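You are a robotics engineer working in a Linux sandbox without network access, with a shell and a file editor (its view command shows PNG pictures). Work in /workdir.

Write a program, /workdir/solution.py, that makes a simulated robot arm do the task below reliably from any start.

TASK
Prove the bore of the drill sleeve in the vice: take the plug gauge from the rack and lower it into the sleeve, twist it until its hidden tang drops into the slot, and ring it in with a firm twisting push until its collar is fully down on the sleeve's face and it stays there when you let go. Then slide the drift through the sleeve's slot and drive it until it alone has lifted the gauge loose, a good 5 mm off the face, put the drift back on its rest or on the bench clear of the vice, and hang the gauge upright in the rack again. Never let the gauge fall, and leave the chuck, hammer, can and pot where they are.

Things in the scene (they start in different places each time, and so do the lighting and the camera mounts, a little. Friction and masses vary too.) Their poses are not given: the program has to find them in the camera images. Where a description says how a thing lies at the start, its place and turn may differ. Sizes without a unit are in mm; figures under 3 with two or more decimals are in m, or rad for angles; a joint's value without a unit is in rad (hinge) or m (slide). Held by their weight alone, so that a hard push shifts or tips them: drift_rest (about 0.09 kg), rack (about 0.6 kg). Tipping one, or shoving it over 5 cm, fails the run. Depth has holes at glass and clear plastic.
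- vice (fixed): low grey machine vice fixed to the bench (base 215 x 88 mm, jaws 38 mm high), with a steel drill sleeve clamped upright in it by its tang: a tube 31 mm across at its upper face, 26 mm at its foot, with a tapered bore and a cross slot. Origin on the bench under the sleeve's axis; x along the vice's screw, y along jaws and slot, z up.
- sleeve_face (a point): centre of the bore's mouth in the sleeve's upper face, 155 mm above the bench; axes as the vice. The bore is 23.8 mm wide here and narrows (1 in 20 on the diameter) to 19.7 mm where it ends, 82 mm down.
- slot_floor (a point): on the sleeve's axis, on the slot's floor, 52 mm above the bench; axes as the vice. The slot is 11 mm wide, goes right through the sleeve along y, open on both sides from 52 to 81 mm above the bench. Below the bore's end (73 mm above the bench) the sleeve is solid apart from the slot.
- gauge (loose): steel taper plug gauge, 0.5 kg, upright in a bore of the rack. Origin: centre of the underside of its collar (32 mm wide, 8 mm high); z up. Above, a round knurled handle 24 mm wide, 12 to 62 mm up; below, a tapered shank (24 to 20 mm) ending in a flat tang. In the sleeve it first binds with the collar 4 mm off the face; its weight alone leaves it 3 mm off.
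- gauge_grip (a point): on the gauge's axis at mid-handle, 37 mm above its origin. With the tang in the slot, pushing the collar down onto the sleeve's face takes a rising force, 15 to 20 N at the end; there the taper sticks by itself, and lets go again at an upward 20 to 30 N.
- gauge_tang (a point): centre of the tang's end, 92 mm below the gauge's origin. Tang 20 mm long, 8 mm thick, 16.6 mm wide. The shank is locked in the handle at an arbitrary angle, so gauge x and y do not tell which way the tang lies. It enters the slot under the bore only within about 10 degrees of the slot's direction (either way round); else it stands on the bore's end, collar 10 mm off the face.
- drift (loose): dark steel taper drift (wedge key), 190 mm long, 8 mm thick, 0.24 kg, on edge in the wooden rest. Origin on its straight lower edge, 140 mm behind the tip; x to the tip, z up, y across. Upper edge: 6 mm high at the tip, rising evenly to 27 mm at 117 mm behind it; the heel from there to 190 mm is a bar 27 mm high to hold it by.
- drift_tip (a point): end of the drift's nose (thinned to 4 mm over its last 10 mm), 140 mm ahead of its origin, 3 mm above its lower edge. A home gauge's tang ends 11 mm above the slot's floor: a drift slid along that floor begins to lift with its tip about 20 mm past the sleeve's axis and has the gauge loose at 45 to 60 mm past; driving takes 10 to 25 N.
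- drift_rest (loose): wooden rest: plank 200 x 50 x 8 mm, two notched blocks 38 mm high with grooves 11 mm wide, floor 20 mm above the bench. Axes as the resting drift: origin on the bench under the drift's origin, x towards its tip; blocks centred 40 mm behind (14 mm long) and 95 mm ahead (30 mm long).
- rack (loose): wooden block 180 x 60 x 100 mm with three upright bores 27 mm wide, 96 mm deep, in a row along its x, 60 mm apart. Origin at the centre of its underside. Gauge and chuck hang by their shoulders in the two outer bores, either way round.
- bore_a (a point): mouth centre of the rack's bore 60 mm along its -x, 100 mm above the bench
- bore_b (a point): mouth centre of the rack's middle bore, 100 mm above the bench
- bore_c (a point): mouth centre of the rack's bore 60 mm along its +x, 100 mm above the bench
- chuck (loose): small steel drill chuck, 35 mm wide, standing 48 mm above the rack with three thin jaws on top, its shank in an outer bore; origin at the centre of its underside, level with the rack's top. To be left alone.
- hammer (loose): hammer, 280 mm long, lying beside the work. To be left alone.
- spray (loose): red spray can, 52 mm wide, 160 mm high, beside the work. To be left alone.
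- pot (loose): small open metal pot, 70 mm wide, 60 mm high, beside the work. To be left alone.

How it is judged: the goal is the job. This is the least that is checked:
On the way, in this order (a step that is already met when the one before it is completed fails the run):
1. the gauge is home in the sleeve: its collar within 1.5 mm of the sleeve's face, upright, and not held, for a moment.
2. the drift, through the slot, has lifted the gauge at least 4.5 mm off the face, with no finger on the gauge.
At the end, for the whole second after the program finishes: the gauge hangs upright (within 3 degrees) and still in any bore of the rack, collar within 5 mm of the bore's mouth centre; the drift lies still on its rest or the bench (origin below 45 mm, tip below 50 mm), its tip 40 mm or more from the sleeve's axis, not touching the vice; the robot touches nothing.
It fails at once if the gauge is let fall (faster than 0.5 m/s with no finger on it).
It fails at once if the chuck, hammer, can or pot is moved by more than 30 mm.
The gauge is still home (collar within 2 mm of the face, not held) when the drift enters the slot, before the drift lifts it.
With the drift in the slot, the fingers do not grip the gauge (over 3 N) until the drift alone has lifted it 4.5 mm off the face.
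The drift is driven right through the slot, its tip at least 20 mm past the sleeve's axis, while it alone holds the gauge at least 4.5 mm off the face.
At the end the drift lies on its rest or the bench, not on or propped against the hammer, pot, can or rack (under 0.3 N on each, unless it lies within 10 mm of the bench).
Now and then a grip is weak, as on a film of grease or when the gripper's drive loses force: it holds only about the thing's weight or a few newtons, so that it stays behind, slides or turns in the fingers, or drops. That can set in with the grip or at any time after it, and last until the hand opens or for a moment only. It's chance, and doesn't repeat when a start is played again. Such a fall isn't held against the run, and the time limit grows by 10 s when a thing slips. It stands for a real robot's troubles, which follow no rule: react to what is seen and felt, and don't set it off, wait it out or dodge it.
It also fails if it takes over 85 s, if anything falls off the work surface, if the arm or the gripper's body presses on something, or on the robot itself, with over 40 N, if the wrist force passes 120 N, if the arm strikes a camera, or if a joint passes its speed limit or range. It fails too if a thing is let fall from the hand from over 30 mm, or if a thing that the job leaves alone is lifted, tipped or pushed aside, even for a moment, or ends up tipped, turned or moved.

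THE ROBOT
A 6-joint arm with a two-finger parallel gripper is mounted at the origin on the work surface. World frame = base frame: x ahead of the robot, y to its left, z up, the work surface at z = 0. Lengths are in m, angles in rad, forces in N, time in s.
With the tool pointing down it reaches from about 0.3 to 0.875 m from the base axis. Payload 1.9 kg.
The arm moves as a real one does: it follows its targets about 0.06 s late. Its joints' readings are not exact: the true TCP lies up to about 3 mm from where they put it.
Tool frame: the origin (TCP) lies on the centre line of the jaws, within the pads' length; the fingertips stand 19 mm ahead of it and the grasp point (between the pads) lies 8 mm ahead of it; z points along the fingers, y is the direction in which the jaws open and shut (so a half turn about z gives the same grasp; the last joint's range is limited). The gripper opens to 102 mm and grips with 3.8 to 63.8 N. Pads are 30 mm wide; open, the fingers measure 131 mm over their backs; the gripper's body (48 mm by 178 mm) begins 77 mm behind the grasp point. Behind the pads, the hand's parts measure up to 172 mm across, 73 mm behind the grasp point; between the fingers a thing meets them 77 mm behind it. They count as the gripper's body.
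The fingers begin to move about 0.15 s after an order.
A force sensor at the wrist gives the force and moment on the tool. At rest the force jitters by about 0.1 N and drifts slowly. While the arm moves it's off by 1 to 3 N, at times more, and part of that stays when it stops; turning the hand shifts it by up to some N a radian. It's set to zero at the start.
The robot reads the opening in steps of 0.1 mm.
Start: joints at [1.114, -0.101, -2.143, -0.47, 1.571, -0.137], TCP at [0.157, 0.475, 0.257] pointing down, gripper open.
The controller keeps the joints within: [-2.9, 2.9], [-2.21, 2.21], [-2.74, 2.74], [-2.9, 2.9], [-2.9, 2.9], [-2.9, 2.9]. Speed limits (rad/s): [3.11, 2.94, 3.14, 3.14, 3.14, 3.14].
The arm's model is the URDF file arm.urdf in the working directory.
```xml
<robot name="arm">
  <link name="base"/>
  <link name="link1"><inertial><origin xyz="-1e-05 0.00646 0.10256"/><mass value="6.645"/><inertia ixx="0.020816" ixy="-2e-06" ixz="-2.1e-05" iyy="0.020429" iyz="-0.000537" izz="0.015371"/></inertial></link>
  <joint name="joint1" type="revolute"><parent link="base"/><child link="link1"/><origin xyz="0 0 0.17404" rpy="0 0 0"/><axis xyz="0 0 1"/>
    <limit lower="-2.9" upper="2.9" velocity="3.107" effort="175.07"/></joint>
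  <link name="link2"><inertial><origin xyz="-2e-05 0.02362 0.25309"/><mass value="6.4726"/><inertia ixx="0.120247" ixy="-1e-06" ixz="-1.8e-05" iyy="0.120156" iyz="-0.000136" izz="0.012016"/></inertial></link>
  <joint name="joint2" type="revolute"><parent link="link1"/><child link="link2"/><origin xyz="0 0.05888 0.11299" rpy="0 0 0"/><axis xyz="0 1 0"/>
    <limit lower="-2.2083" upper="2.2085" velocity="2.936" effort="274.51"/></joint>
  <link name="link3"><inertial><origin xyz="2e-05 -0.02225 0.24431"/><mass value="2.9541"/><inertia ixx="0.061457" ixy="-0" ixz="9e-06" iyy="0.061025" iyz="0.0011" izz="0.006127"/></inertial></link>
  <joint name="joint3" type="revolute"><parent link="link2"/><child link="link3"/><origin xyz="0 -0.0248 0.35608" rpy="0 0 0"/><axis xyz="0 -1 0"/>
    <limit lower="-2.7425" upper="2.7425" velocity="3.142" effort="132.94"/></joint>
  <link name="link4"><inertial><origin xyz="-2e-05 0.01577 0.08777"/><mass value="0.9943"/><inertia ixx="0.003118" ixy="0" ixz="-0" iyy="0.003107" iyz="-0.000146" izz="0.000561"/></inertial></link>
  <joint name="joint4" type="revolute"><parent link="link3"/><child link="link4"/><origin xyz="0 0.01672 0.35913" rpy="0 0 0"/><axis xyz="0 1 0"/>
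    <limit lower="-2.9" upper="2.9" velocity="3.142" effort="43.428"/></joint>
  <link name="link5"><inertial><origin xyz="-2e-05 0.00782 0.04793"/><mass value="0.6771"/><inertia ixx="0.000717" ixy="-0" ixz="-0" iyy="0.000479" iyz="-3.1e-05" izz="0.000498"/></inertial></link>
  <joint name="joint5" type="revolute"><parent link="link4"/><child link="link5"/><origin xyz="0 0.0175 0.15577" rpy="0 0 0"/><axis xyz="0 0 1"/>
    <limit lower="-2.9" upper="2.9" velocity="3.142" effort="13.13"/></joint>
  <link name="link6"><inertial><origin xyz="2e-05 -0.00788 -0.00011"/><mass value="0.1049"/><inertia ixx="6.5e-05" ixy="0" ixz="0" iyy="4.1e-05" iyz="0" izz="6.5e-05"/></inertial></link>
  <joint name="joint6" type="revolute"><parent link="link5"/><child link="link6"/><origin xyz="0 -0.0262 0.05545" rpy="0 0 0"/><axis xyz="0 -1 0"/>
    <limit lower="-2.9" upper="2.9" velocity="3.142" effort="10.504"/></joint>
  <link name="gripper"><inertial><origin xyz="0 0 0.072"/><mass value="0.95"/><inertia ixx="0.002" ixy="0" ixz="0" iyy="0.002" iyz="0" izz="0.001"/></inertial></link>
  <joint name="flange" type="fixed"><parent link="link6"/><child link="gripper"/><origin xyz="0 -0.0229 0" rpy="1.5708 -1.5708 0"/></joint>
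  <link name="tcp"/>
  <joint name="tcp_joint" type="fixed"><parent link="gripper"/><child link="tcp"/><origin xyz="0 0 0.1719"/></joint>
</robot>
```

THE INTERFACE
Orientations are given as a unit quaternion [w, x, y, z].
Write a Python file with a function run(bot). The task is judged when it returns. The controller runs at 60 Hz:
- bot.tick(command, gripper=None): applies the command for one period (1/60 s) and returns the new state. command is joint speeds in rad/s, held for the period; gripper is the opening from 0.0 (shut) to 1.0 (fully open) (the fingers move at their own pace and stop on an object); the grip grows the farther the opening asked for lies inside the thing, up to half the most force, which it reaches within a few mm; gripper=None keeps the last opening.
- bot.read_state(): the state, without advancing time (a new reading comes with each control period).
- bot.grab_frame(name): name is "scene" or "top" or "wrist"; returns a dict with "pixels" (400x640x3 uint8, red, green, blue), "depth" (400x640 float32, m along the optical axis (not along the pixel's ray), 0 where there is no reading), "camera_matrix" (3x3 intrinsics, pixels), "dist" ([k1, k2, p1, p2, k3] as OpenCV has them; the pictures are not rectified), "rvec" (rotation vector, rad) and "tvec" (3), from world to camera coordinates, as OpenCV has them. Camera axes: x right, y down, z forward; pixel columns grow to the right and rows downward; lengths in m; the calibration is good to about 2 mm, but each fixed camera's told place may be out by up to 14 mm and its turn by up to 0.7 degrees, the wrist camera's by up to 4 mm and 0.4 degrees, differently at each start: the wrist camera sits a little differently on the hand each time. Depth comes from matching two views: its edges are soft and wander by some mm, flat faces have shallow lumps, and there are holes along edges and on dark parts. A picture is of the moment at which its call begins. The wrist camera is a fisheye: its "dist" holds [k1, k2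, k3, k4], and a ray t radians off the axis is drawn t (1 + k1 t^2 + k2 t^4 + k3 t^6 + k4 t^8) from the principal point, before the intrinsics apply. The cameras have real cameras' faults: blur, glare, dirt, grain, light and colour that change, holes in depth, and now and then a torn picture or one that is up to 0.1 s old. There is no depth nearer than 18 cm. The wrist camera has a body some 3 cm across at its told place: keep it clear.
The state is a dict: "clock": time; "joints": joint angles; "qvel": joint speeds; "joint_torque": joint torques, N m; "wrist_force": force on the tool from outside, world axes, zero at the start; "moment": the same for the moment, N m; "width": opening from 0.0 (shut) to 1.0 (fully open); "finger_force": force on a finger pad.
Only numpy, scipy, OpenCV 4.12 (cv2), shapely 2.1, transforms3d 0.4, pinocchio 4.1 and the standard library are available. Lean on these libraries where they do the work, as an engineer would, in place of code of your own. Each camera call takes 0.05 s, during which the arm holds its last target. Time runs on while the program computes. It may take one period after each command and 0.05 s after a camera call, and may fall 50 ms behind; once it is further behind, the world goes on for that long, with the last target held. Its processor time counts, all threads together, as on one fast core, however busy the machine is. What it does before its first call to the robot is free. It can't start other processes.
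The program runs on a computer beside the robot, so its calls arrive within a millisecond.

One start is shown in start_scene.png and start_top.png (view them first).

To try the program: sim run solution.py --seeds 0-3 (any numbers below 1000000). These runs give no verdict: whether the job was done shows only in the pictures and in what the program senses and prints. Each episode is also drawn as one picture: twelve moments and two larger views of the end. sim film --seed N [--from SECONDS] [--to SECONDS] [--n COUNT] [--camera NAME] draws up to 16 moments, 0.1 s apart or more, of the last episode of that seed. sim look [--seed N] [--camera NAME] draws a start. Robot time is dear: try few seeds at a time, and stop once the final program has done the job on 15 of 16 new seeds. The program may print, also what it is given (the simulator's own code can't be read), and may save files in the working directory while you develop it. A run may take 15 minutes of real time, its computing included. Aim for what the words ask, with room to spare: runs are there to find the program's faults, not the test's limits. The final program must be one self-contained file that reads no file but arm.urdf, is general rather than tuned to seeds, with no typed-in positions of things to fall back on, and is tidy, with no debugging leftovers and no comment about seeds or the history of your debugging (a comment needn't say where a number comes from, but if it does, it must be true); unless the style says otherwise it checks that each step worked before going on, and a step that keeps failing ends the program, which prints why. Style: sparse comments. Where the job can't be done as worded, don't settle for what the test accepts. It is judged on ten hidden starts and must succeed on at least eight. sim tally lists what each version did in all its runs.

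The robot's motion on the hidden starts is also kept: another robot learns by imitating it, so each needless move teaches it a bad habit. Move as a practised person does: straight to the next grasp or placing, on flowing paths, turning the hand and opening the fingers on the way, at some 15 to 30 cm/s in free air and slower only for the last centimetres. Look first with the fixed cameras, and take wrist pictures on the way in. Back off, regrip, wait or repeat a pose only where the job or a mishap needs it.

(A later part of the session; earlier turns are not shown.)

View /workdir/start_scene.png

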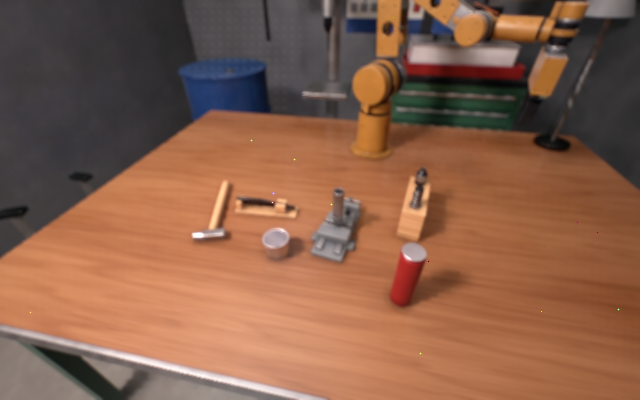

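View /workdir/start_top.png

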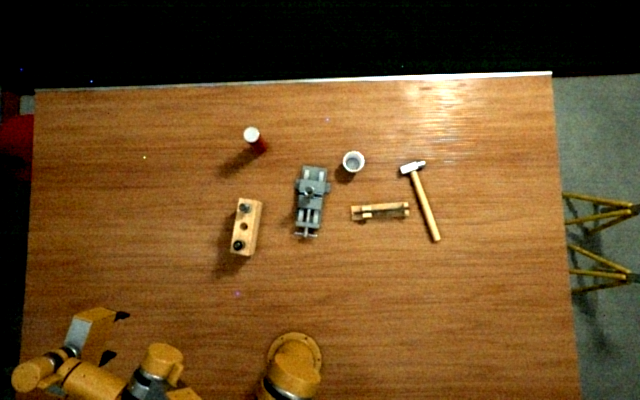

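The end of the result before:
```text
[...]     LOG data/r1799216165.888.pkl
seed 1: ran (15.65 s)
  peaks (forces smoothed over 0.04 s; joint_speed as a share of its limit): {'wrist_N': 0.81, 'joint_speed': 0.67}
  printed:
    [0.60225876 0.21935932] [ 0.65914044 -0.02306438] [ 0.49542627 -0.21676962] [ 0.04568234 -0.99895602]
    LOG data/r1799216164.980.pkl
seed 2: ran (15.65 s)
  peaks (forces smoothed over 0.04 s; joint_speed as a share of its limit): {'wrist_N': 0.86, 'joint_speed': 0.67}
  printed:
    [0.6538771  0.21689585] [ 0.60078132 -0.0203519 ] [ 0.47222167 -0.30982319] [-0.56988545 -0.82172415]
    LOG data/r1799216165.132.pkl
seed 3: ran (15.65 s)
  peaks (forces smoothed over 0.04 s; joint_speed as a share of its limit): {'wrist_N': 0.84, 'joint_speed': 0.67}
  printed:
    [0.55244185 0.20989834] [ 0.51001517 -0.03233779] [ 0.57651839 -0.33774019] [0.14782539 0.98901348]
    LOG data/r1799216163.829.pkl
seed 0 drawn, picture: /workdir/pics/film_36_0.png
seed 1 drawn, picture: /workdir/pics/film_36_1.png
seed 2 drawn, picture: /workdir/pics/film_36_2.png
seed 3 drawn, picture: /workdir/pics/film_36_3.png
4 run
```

```bash
cd /workdir; mv data/r1799216165.888.pkl data/e0.pkl; mv data/r1799216164.980.pkl data/e1.pkl; mv data/r1799216165.132.pkl data/e2.pkl; mv data/r1799216163.829.pkl data/e3.pkl
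cat > dev/v3.py <<'E'
import numpy as np, pickle, cv2,sys
S,F=pickle.load(open('data/e0.pkl','rb'))
W=[f for n,s,f in F if n=='wrist'][1::2]
def dv(f):
    z=cv2.applyColorMap(np.clip((f['depth']-.17)/.35*255,0,255).astype(np.uint8),cv2.COLORMAP_TURBO); z[f['depth']==0]=0; return z
def c(i): return cv2.resize(i[60:320,150:490],None,fx=1.5,fy=1.5,interpolation=cv2.INTER_CUBIC)
cv2.imwrite('a.png',np.vstack([np.hstack([c(g(f)) for f in W[k:k+4]]) for k in (0,4) for g in (lambda f:f['pixels'][...,::-1],dv)]))
E
python3 dev/v3.py
```

View /workdir/a.png

View /workdir/pics/film_36_0.png

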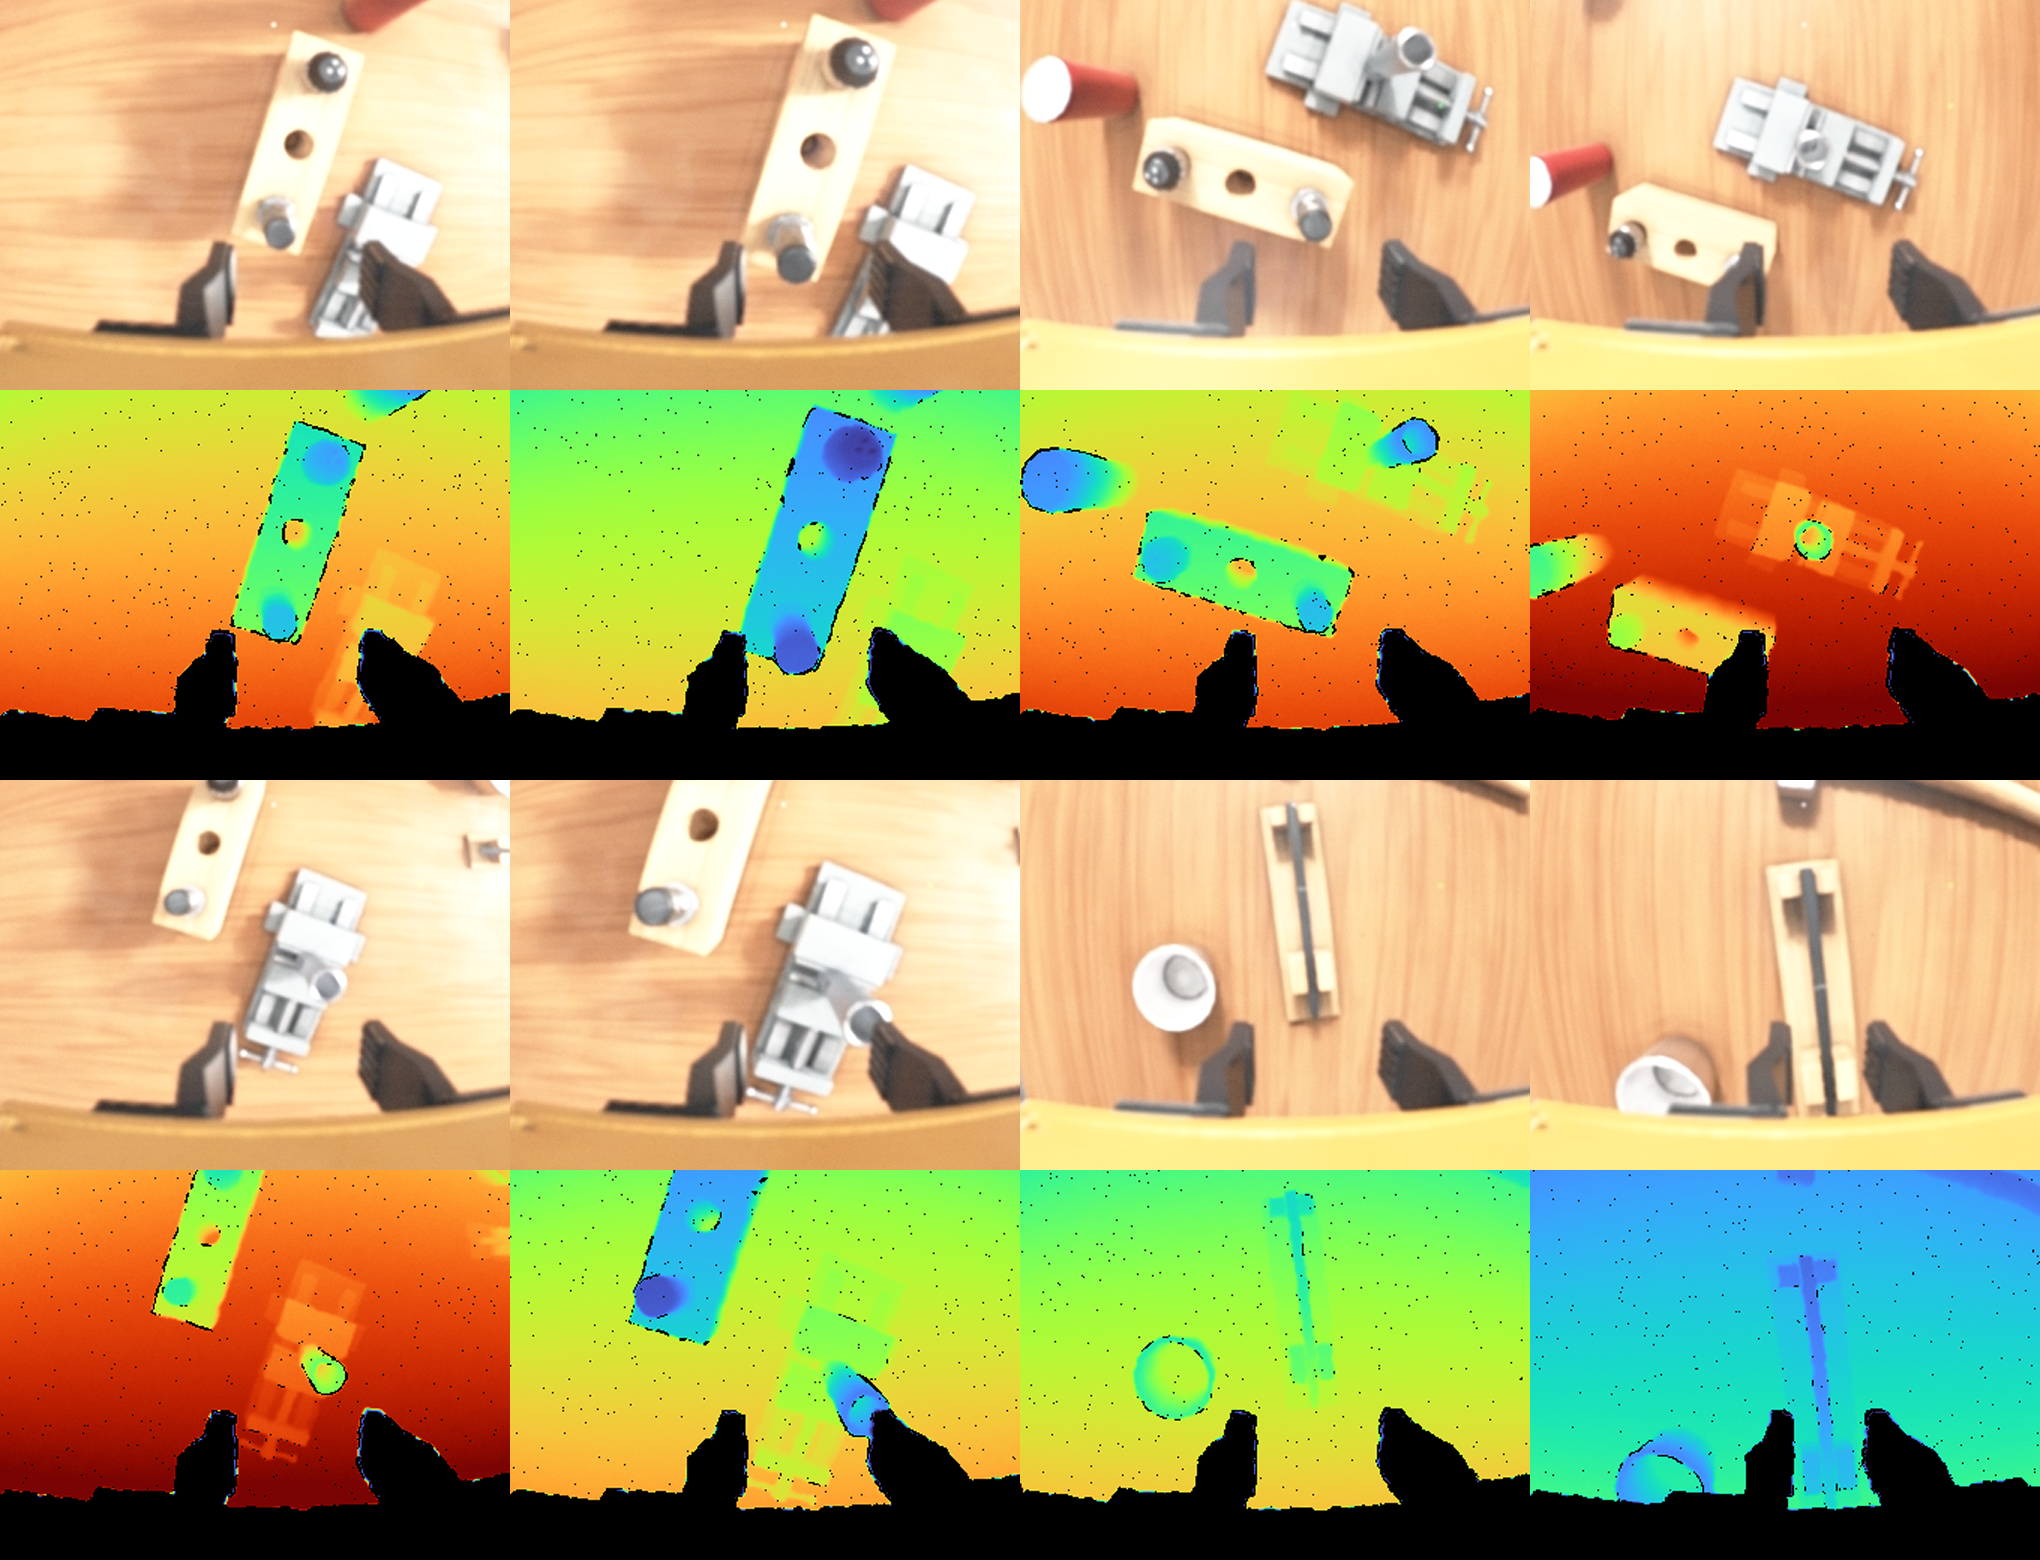

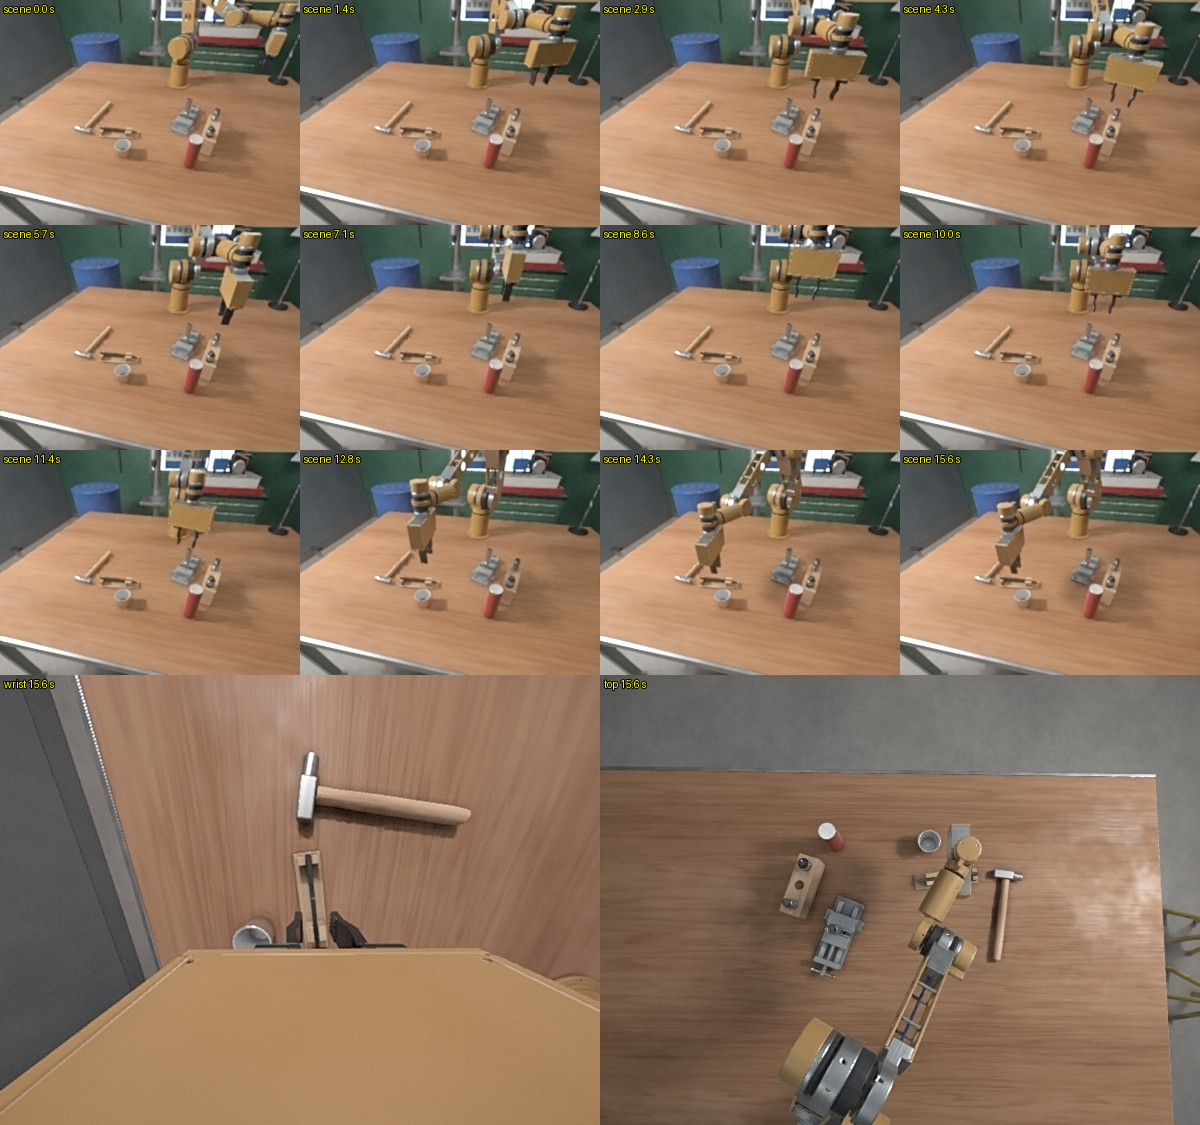

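```bash
cd /workdir; cat > dev/v4.py <<'E'
import numpy as np, pickle, cv2,sys
np.set_printoptions(precision=2,suppress=True,linewidth=150)
def wc(f):
    v,u=np.mgrid[:400,:640]
    xy=cv2.fisheye.undistortPoints(np.c_[u.ravel(),v.ravel()].astype(float)[:,None],f['camera_matrix'],f['dist'])[:,0]
    R=cv2.Rodrigues(f['rvec'])[0];d=f['depth']
    ok=(d.ravel()>0)&(np.abs(xy).max(1)<1.2)
    return ((np.c_[xy,np.ones(len(xy))]*d.reshape(-1,1)-f['tvec'])@R)[ok],f['pixels'].reshape(-1,3)[ok]
def ortho(P,c,w,h,res,lo,hi):
    im=np.zeros((int(h/res),int(w/res),3),np.uint8)
    ij=((np.array([h/2,w/2])-(P[:,:2]-c))/res).astype(int); m=(ij>=0).all(1)&(ij<im.shape[:2]).all(1)
    ij=ij[m];z=P[m,2];o=np.argsort(z)
    col=cv2.applyColorMap(np.clip((z-lo)/(hi-lo)*255,0,255).astype(np.uint8)[:,None],cv2.COLORMAP_TURBO)[:,0]
    for j in o: im[ij[j,0]:ij[j,0]+3,ij[j,1]:ij[j,1]+3]=col[j]
    return im
G=[([0.541,0.190],[0.465,0.068],[0.635,-0.267]),([0.602,0.219],[0.659,-0.023],[0.495,-0.217]),([0.654,0.217],[0.601,-0.020],[0.472,-0.310]),([0.552,0.210],[0.510,-0.032],[0.577,-0.338])]
if __name__=='__main__':
  rows=[];rows2=[]
  for e in range(4):
    S,F=pickle.load(open(f'data/e{e}.pkl','rb')); g,s,d=map(np.array,G[e])
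    W=[f for n,s_,f in F if n=='wrist'][1:]
    C=[wc(f)[0] for f in W]
    for k,P in enumerate(C):
        m=(abs(P[:,2])<.012)&(P[:,0]>.2)&(P[:,0]<.85)&(abs(P[:,1])<.55); cam=-cv2.Rodrigues(W[k]['rvec'])[0].T@W[k]['tvec']
        c=np.linalg.lstsq(np.c_[P[m,:2]-cam[:2],np.ones(m.sum())],P[m,2],rcond=None)[0]
        out=''
        for q,z0 in((g,.162),(s,.155)):
            Q=P[(np.linalg.norm(P[:,:2]-q,axis=1)<.035)&(P[:,2]>z0-.008)]
            if len(Q)>30: out+=f' {len(Q):4d} {(Q[:,:2].min(0)+Q[:,:2].max(0))*500} {Q.mean(0)*1000} {np.ptp(Q[:,:2],axis=0)*1000}'
            else: out+=' '*60
        print(e,k//2,c*1000,out)
    if e<2:
        rows.append(np.hstack([ortho(C[6],s,.2,.3,.0005,-.005,.06),ortho(C[8],s,.2,.3,.0005,-.005,.06),ortho(C[12],d,.3,.3,.0005,-.005,.06),ortho(C[14],d,.3,.3,.0005,-.005,.06)]))
    rows2.append(np.hstack([ortho(C[k],g,.07,.07,.00025,.09,.17) for k in(0,2,4)]+[ortho(C[k],s,.07,.07,.00025,.09,.17) for k in(4,6,7,8)]))
  cv2.imwrite('a.png',np.vstack(rows));cv2.imwrite('b.png',np.vstack(rows2))
E
python3 dev/v4.py
```

View /workdir/a.png

View /workdir/b.png

```text
0 0 [-1.27  1.53  2.21]   415 [535.   190.35] [533.81 193.08 166.73] [32.05 68.55]                                                            
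0 0 [-1.36  1.58  2.22]   407 [533.93 189.76] [533.73 192.88 166.51] [30.28 68.32]                                                            
0 1 [-1.55  1.49  2.01]   661 [534.69 190.1 ] [533.65 192.92 162.75] [32.91 68.78]                                                            
0 1 [-1.6   1.53  2.01]   660 [534.63 189.23] [533.72 193.26 162.96] [32.41 67.71]                                                            
0 2 [ 4.37 -1.3   2.46]   405 [541.54 194.19] [535.04 192.27 167.82] [68.14 26.28]  313 [461.12  67.92] [462.33  69.17 152.49] [32.44 29.94]
0 2 [ 4.41 -1.27  2.45]   399 [540.35 192.83] [533.46 192.18 166.4 ] [67.21 24.9 ]  297 [460.94  67.75] [462.19  68.98 152.51] [32.18 31.  ]
0 3 [ 4.37 -1.47  2.87]                                                               150 [461.96  66.78] [460.1   68.61 152.22] [26.76 29.03]
0 3 [ 4.33 -1.44  2.87]                                                               150 [461.21  68.31] [460.37  68.98 152.2 ] [28.3  29.83]
0 4 [-1.18  1.61  2.64]   258 [531.81 192.86] [532.16 190.76 162.3 ] [20.45 23.86]  270 [453.82  59.6 ] [458.7   65.77 186.52] [43.65 41.75]
0 4 [-1.15  1.59  2.64]   262 [531.12 191.17] [531.84 190.29 162.5 ] [21.7  22.32]  268 [453.78  59.5 ] [459.02  66.21 184.76] [46.49 43.08]
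0 5 [-1.38  1.73  2.26]   576 [531.26 191.33] [531.54 189.59 162.27] [22.91 25.35]  404 [454.77  62.48] [461.74  69.21 161.03] [43.86 37.01]
0 5 [-1.42  1.67  2.26]   568 [531.27 191.59] [531.65 189.51 162.25] [23.  24.8]  383 [455.42  62.94] [462.11  69.87 159.3 ] [41.83 36.49]
0 6 [ 3.89 -0.37  2.27]                                                                                                                         
0 6 [ 3.86 -0.43  2.27]                                                                                                                         
0 7 [3.36 2.87 1.97]                                                                                                                         
0 7 [3.43 2.99 1.97]                                                                                                                         
1 0 [-2.06 -3.24  0.85]   435 [601.83 219.88] [607.07 210.19 166.42] [32.28 68.01]  175 [663.   -33.12] [663.51 -29.5  151.09] [26.86 33.84]
1 0 [-1.9  -3.31  0.87]   441 [602.4  218.99] [606.77 209.83 167.45] [31.78 68.3 ]  178 [663.78 -30.21] [664.1  -28.94 150.95] [27.76 29.31]
1 1 [-2.13 -3.45  0.75]   655 [593.11 218.99] [607.55 210.97 162.1 ] [50.23 69.48]                                                            
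1 1 [-2.27 -3.44  0.75]   658 [601.4  204.03] [607.3  210.51 162.27] [33.7 37.3]                                                            
1 2 [ 1.15 -1.69  1.1 ]   416 [596.95 216.22] [609.68 208.13 165.32] [51.33 39.49]                                                            
1 2 [ 1.18 -1.69  1.1 ]   427 [595.31 216.58] [608.99 208.43 166.66] [52.59 40.35]                                                            
1 3 [ 0.47 -1.44  1.4 ]                                                               120 [670.31 -34.91] [670.02 -33.15 151.45] [25.33 28.19]
1 3 [ 0.41 -1.45  1.37]                                                               119 [670.32 -35.02] [669.58 -33.2  151.56] [27.85 25.51]
1 4 [-3.13 -2.23  0.94]   158 [608.42 209.57] [610.17 206.8  161.83] [23.3  22.46]  225 [652.82 -29.98] [662.45 -29.17 185.41] [54.48 37.97]
1 4 [-3.12 -2.22  0.94]   153 [608.23 208.89] [609.71 207.16 160.52] [23.45 20.12]  221 [652.62 -28.7 ] [662.07 -28.95 189.24] [55.62 37.1 ]
1 5 [-3.17 -2.47  0.79]   255 [603.42 223.24] [610.19 207.81 160.45] [32.79 50.37]  414 [652.67 -29.72] [665.29 -29.31 159.48] [56.49 37.74]
1 5 [-3.23 -2.43  0.77]   259 [606.45 211.81] [610.13 207.54 160.53] [26.45 27.5 ]  424 [653.74 -30.64] [665.52 -29.54 159.91] [53.48 39.35]
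1 6 [-0.35  0.45  1.41]                                                                                                                         
1 6 [-0.39  0.5   1.41]                                                                                                                         
1 7 [-1.03  1.42  1.21]                                                                                                                         
1 7 [-1.01  1.38  1.21]                                                                                                                         
2 0 [-1.43 -7.53 -1.64]   391 [644.69 216.75] [640.31 220.3  166.52] [37.24 68.  ]  158 [586.51 -20.66] [587.14 -19.11 150.76] [31.  38.8]
2 0 [-1.4  -7.54 -1.66]   398 [644.76 216.42] [640.07 219.49 167.09] [38.07 67.82]  154 [587.19 -22.14] [587.9  -18.59 150.47] [29.96 37.78]
2 1 [-1.49 -7.5  -1.61]   587 [643.71 217.66] [639.81 219.65 161.05] [39.4  67.76]   98 [597.16 -10.36] [595.26 -14.2  152.58] [21.18 48.92]
2 1 [-1.59 -7.54 -1.62]   587 [644.59 216.77] [640.16 220.43 160.82] [39.17 68.8 ]   97 [595.63 -14.11] [595.07 -15.44 152.07] [17.86 44.26]
2 2 [-3.84 -4.33 -1.19]   400 [654.15 220.74] [640.98 220.93 167.99] [68.67 26.86]  155 [588.72 -14.59] [589.5  -11.34 150.97] [30.27 26.97]
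2 2 [-3.88 -4.37 -1.2 ]   400 [653.83 221.29] [641.17 221.29 167.67] [67.24 25.76]  152 [588.75 -15.21] [590.   -11.33 150.95] [29.85 28.55]
2 3 [-4.22 -2.91 -0.82]                                                               110 [590.73 -19.13] [588.94 -17.98 150.32] [27.15 27.24]
2 3 [-4.23 -2.87 -0.82]                                                               115 [590.09 -19.12] [588.55 -17.86 150.17] [26.16 26.99]
2 4 [-1.84 -7.14 -1.21]   181 [639.9  217.16] [640.   215.4  158.39] [20.83 21.95]  208 [589.07 -22.94] [590.12 -21.2  195.46] [45.91 30.14]
2 4 [-1.98 -7.21 -1.23]   177 [638.71 217.66] [639.75 215.43 158.38] [20.9  22.74]  202 [589.05 -26.58] [589.59 -20.91 193.79] [44.75 36.89]
2 5 [-3.23 -7.38 -1.04]   276 [639.93 219.69] [640.08 216.59 158.17] [20.69 26.09]  330 [589.63 -20.53] [591.42 -16.81 161.29] [44.35 28.77]
2 5 [-3.23 -7.34 -1.03]   273 [639.04 219.54] [639.61 216.67 158.25] [21.52 26.06]  335 [588.87 -28.09] [592.04 -17.26 162.77] [44.94 42.93]
2 6 [-5.87 -1.53 -0.82]                                                                                                                         
2 6 [-5.92 -1.45 -0.82]                                                                                                                         
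2 7 [-6.36 -0.05 -0.81]                                                                                                                         
2 7 [-6.4  -0.08 -0.8 ]                                                                                                                         
3 0 [-1.94 -0.98  1.27]   456 [552.1  209.58] [554.14 219.15 169.45] [25.72 67.26]  184 [507.68 -22.49] [508.27 -18.72 151.23] [28.96 35.18]
3 0 [-1.94 -0.98  1.27]   446 [551.55 209.96] [553.79 218.96 168.32] [26.93 68.56]  188 [507.25 -22.29] [508.75 -18.97 151.32] [30.52 36.88]
3 1 [-2.24 -1.07  1.26]   673 [551.94 209.76] [554.68 219.48 163.25] [26.03 67.62]  226 [507.99 -19.12] [508.38 -17.79 151.39] [28.75 38.64]
3 1 [-2.21 -1.06  1.26]   653 [551.61 209.33] [554.87 219.72 163.18] [26.62 67.96]  232 [508.34 -21.18] [508.39 -17.77 151.51] [27.73 37.58]
3 2 [ 2.15 -1.42  1.5 ]   422 [552.29 214.96] [554.2  216.24 167.88] [68.49 33.44]  177 [507.78 -17.77] [508.35 -14.48 152.27] [30.13 24.6 ]
3 2 [ 2.17 -1.33  1.5 ]   413 [551.61 215.56] [553.21 216.45 167.26] [68.62 32.26]  169 [507.17 -18.43] [507.58 -14.85 151.85] [30.46 25.67]
3 3 [ 1.65 -1.06  1.72]                                                               156 [510.04 -22.31] [508.9  -21.07 152.05] [29.43 29.95]
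3 3 [ 1.62 -1.06  1.73]                                                               141 [509.88 -22.  ] [509.35 -21.58 152.01] [29.67 29.6 ]
3 4 [-2.51 -0.78  1.5 ]   180 [554.48 219.88] [555.22 215.81 161.34] [21.14 25.63]  239 [502.98 -31.11] [508.09 -23.43 181.22] [42.67 49.36]
3 4 [-2.56 -0.8   1.52]   170 [554.62 220.26] [554.99 216.3  161.22] [20.86 24.56]  252 [500.53 -22.14] [507.2  -22.72 180.55] [47.06 32.92]
3 5 [-2.78 -0.86  1.49]   304 [554.57 219.09] [554.99 214.84 161.09] [21.48 27.23]  490 [501.74 -34.28] [508.24 -22.03 158.3 ] [44.86 57.16]
3 5 [-2.77 -0.89  1.5 ]   296 [554.59 219.89] [555.01 214.68 160.99] [21.57 29.26]  498 [500.09 -34.8 ] [508.36 -22.25 158.26] [47.71 57.19]
3 6 [0.89 0.41 1.58]                                                                                                                         
3 6 [0.91 0.48 1.56]                                                                                                                         
3 7 [0.11 1.82 1.4 ]                                                                                                                         
3 7 [0.22 1.8  1.4 ]
```

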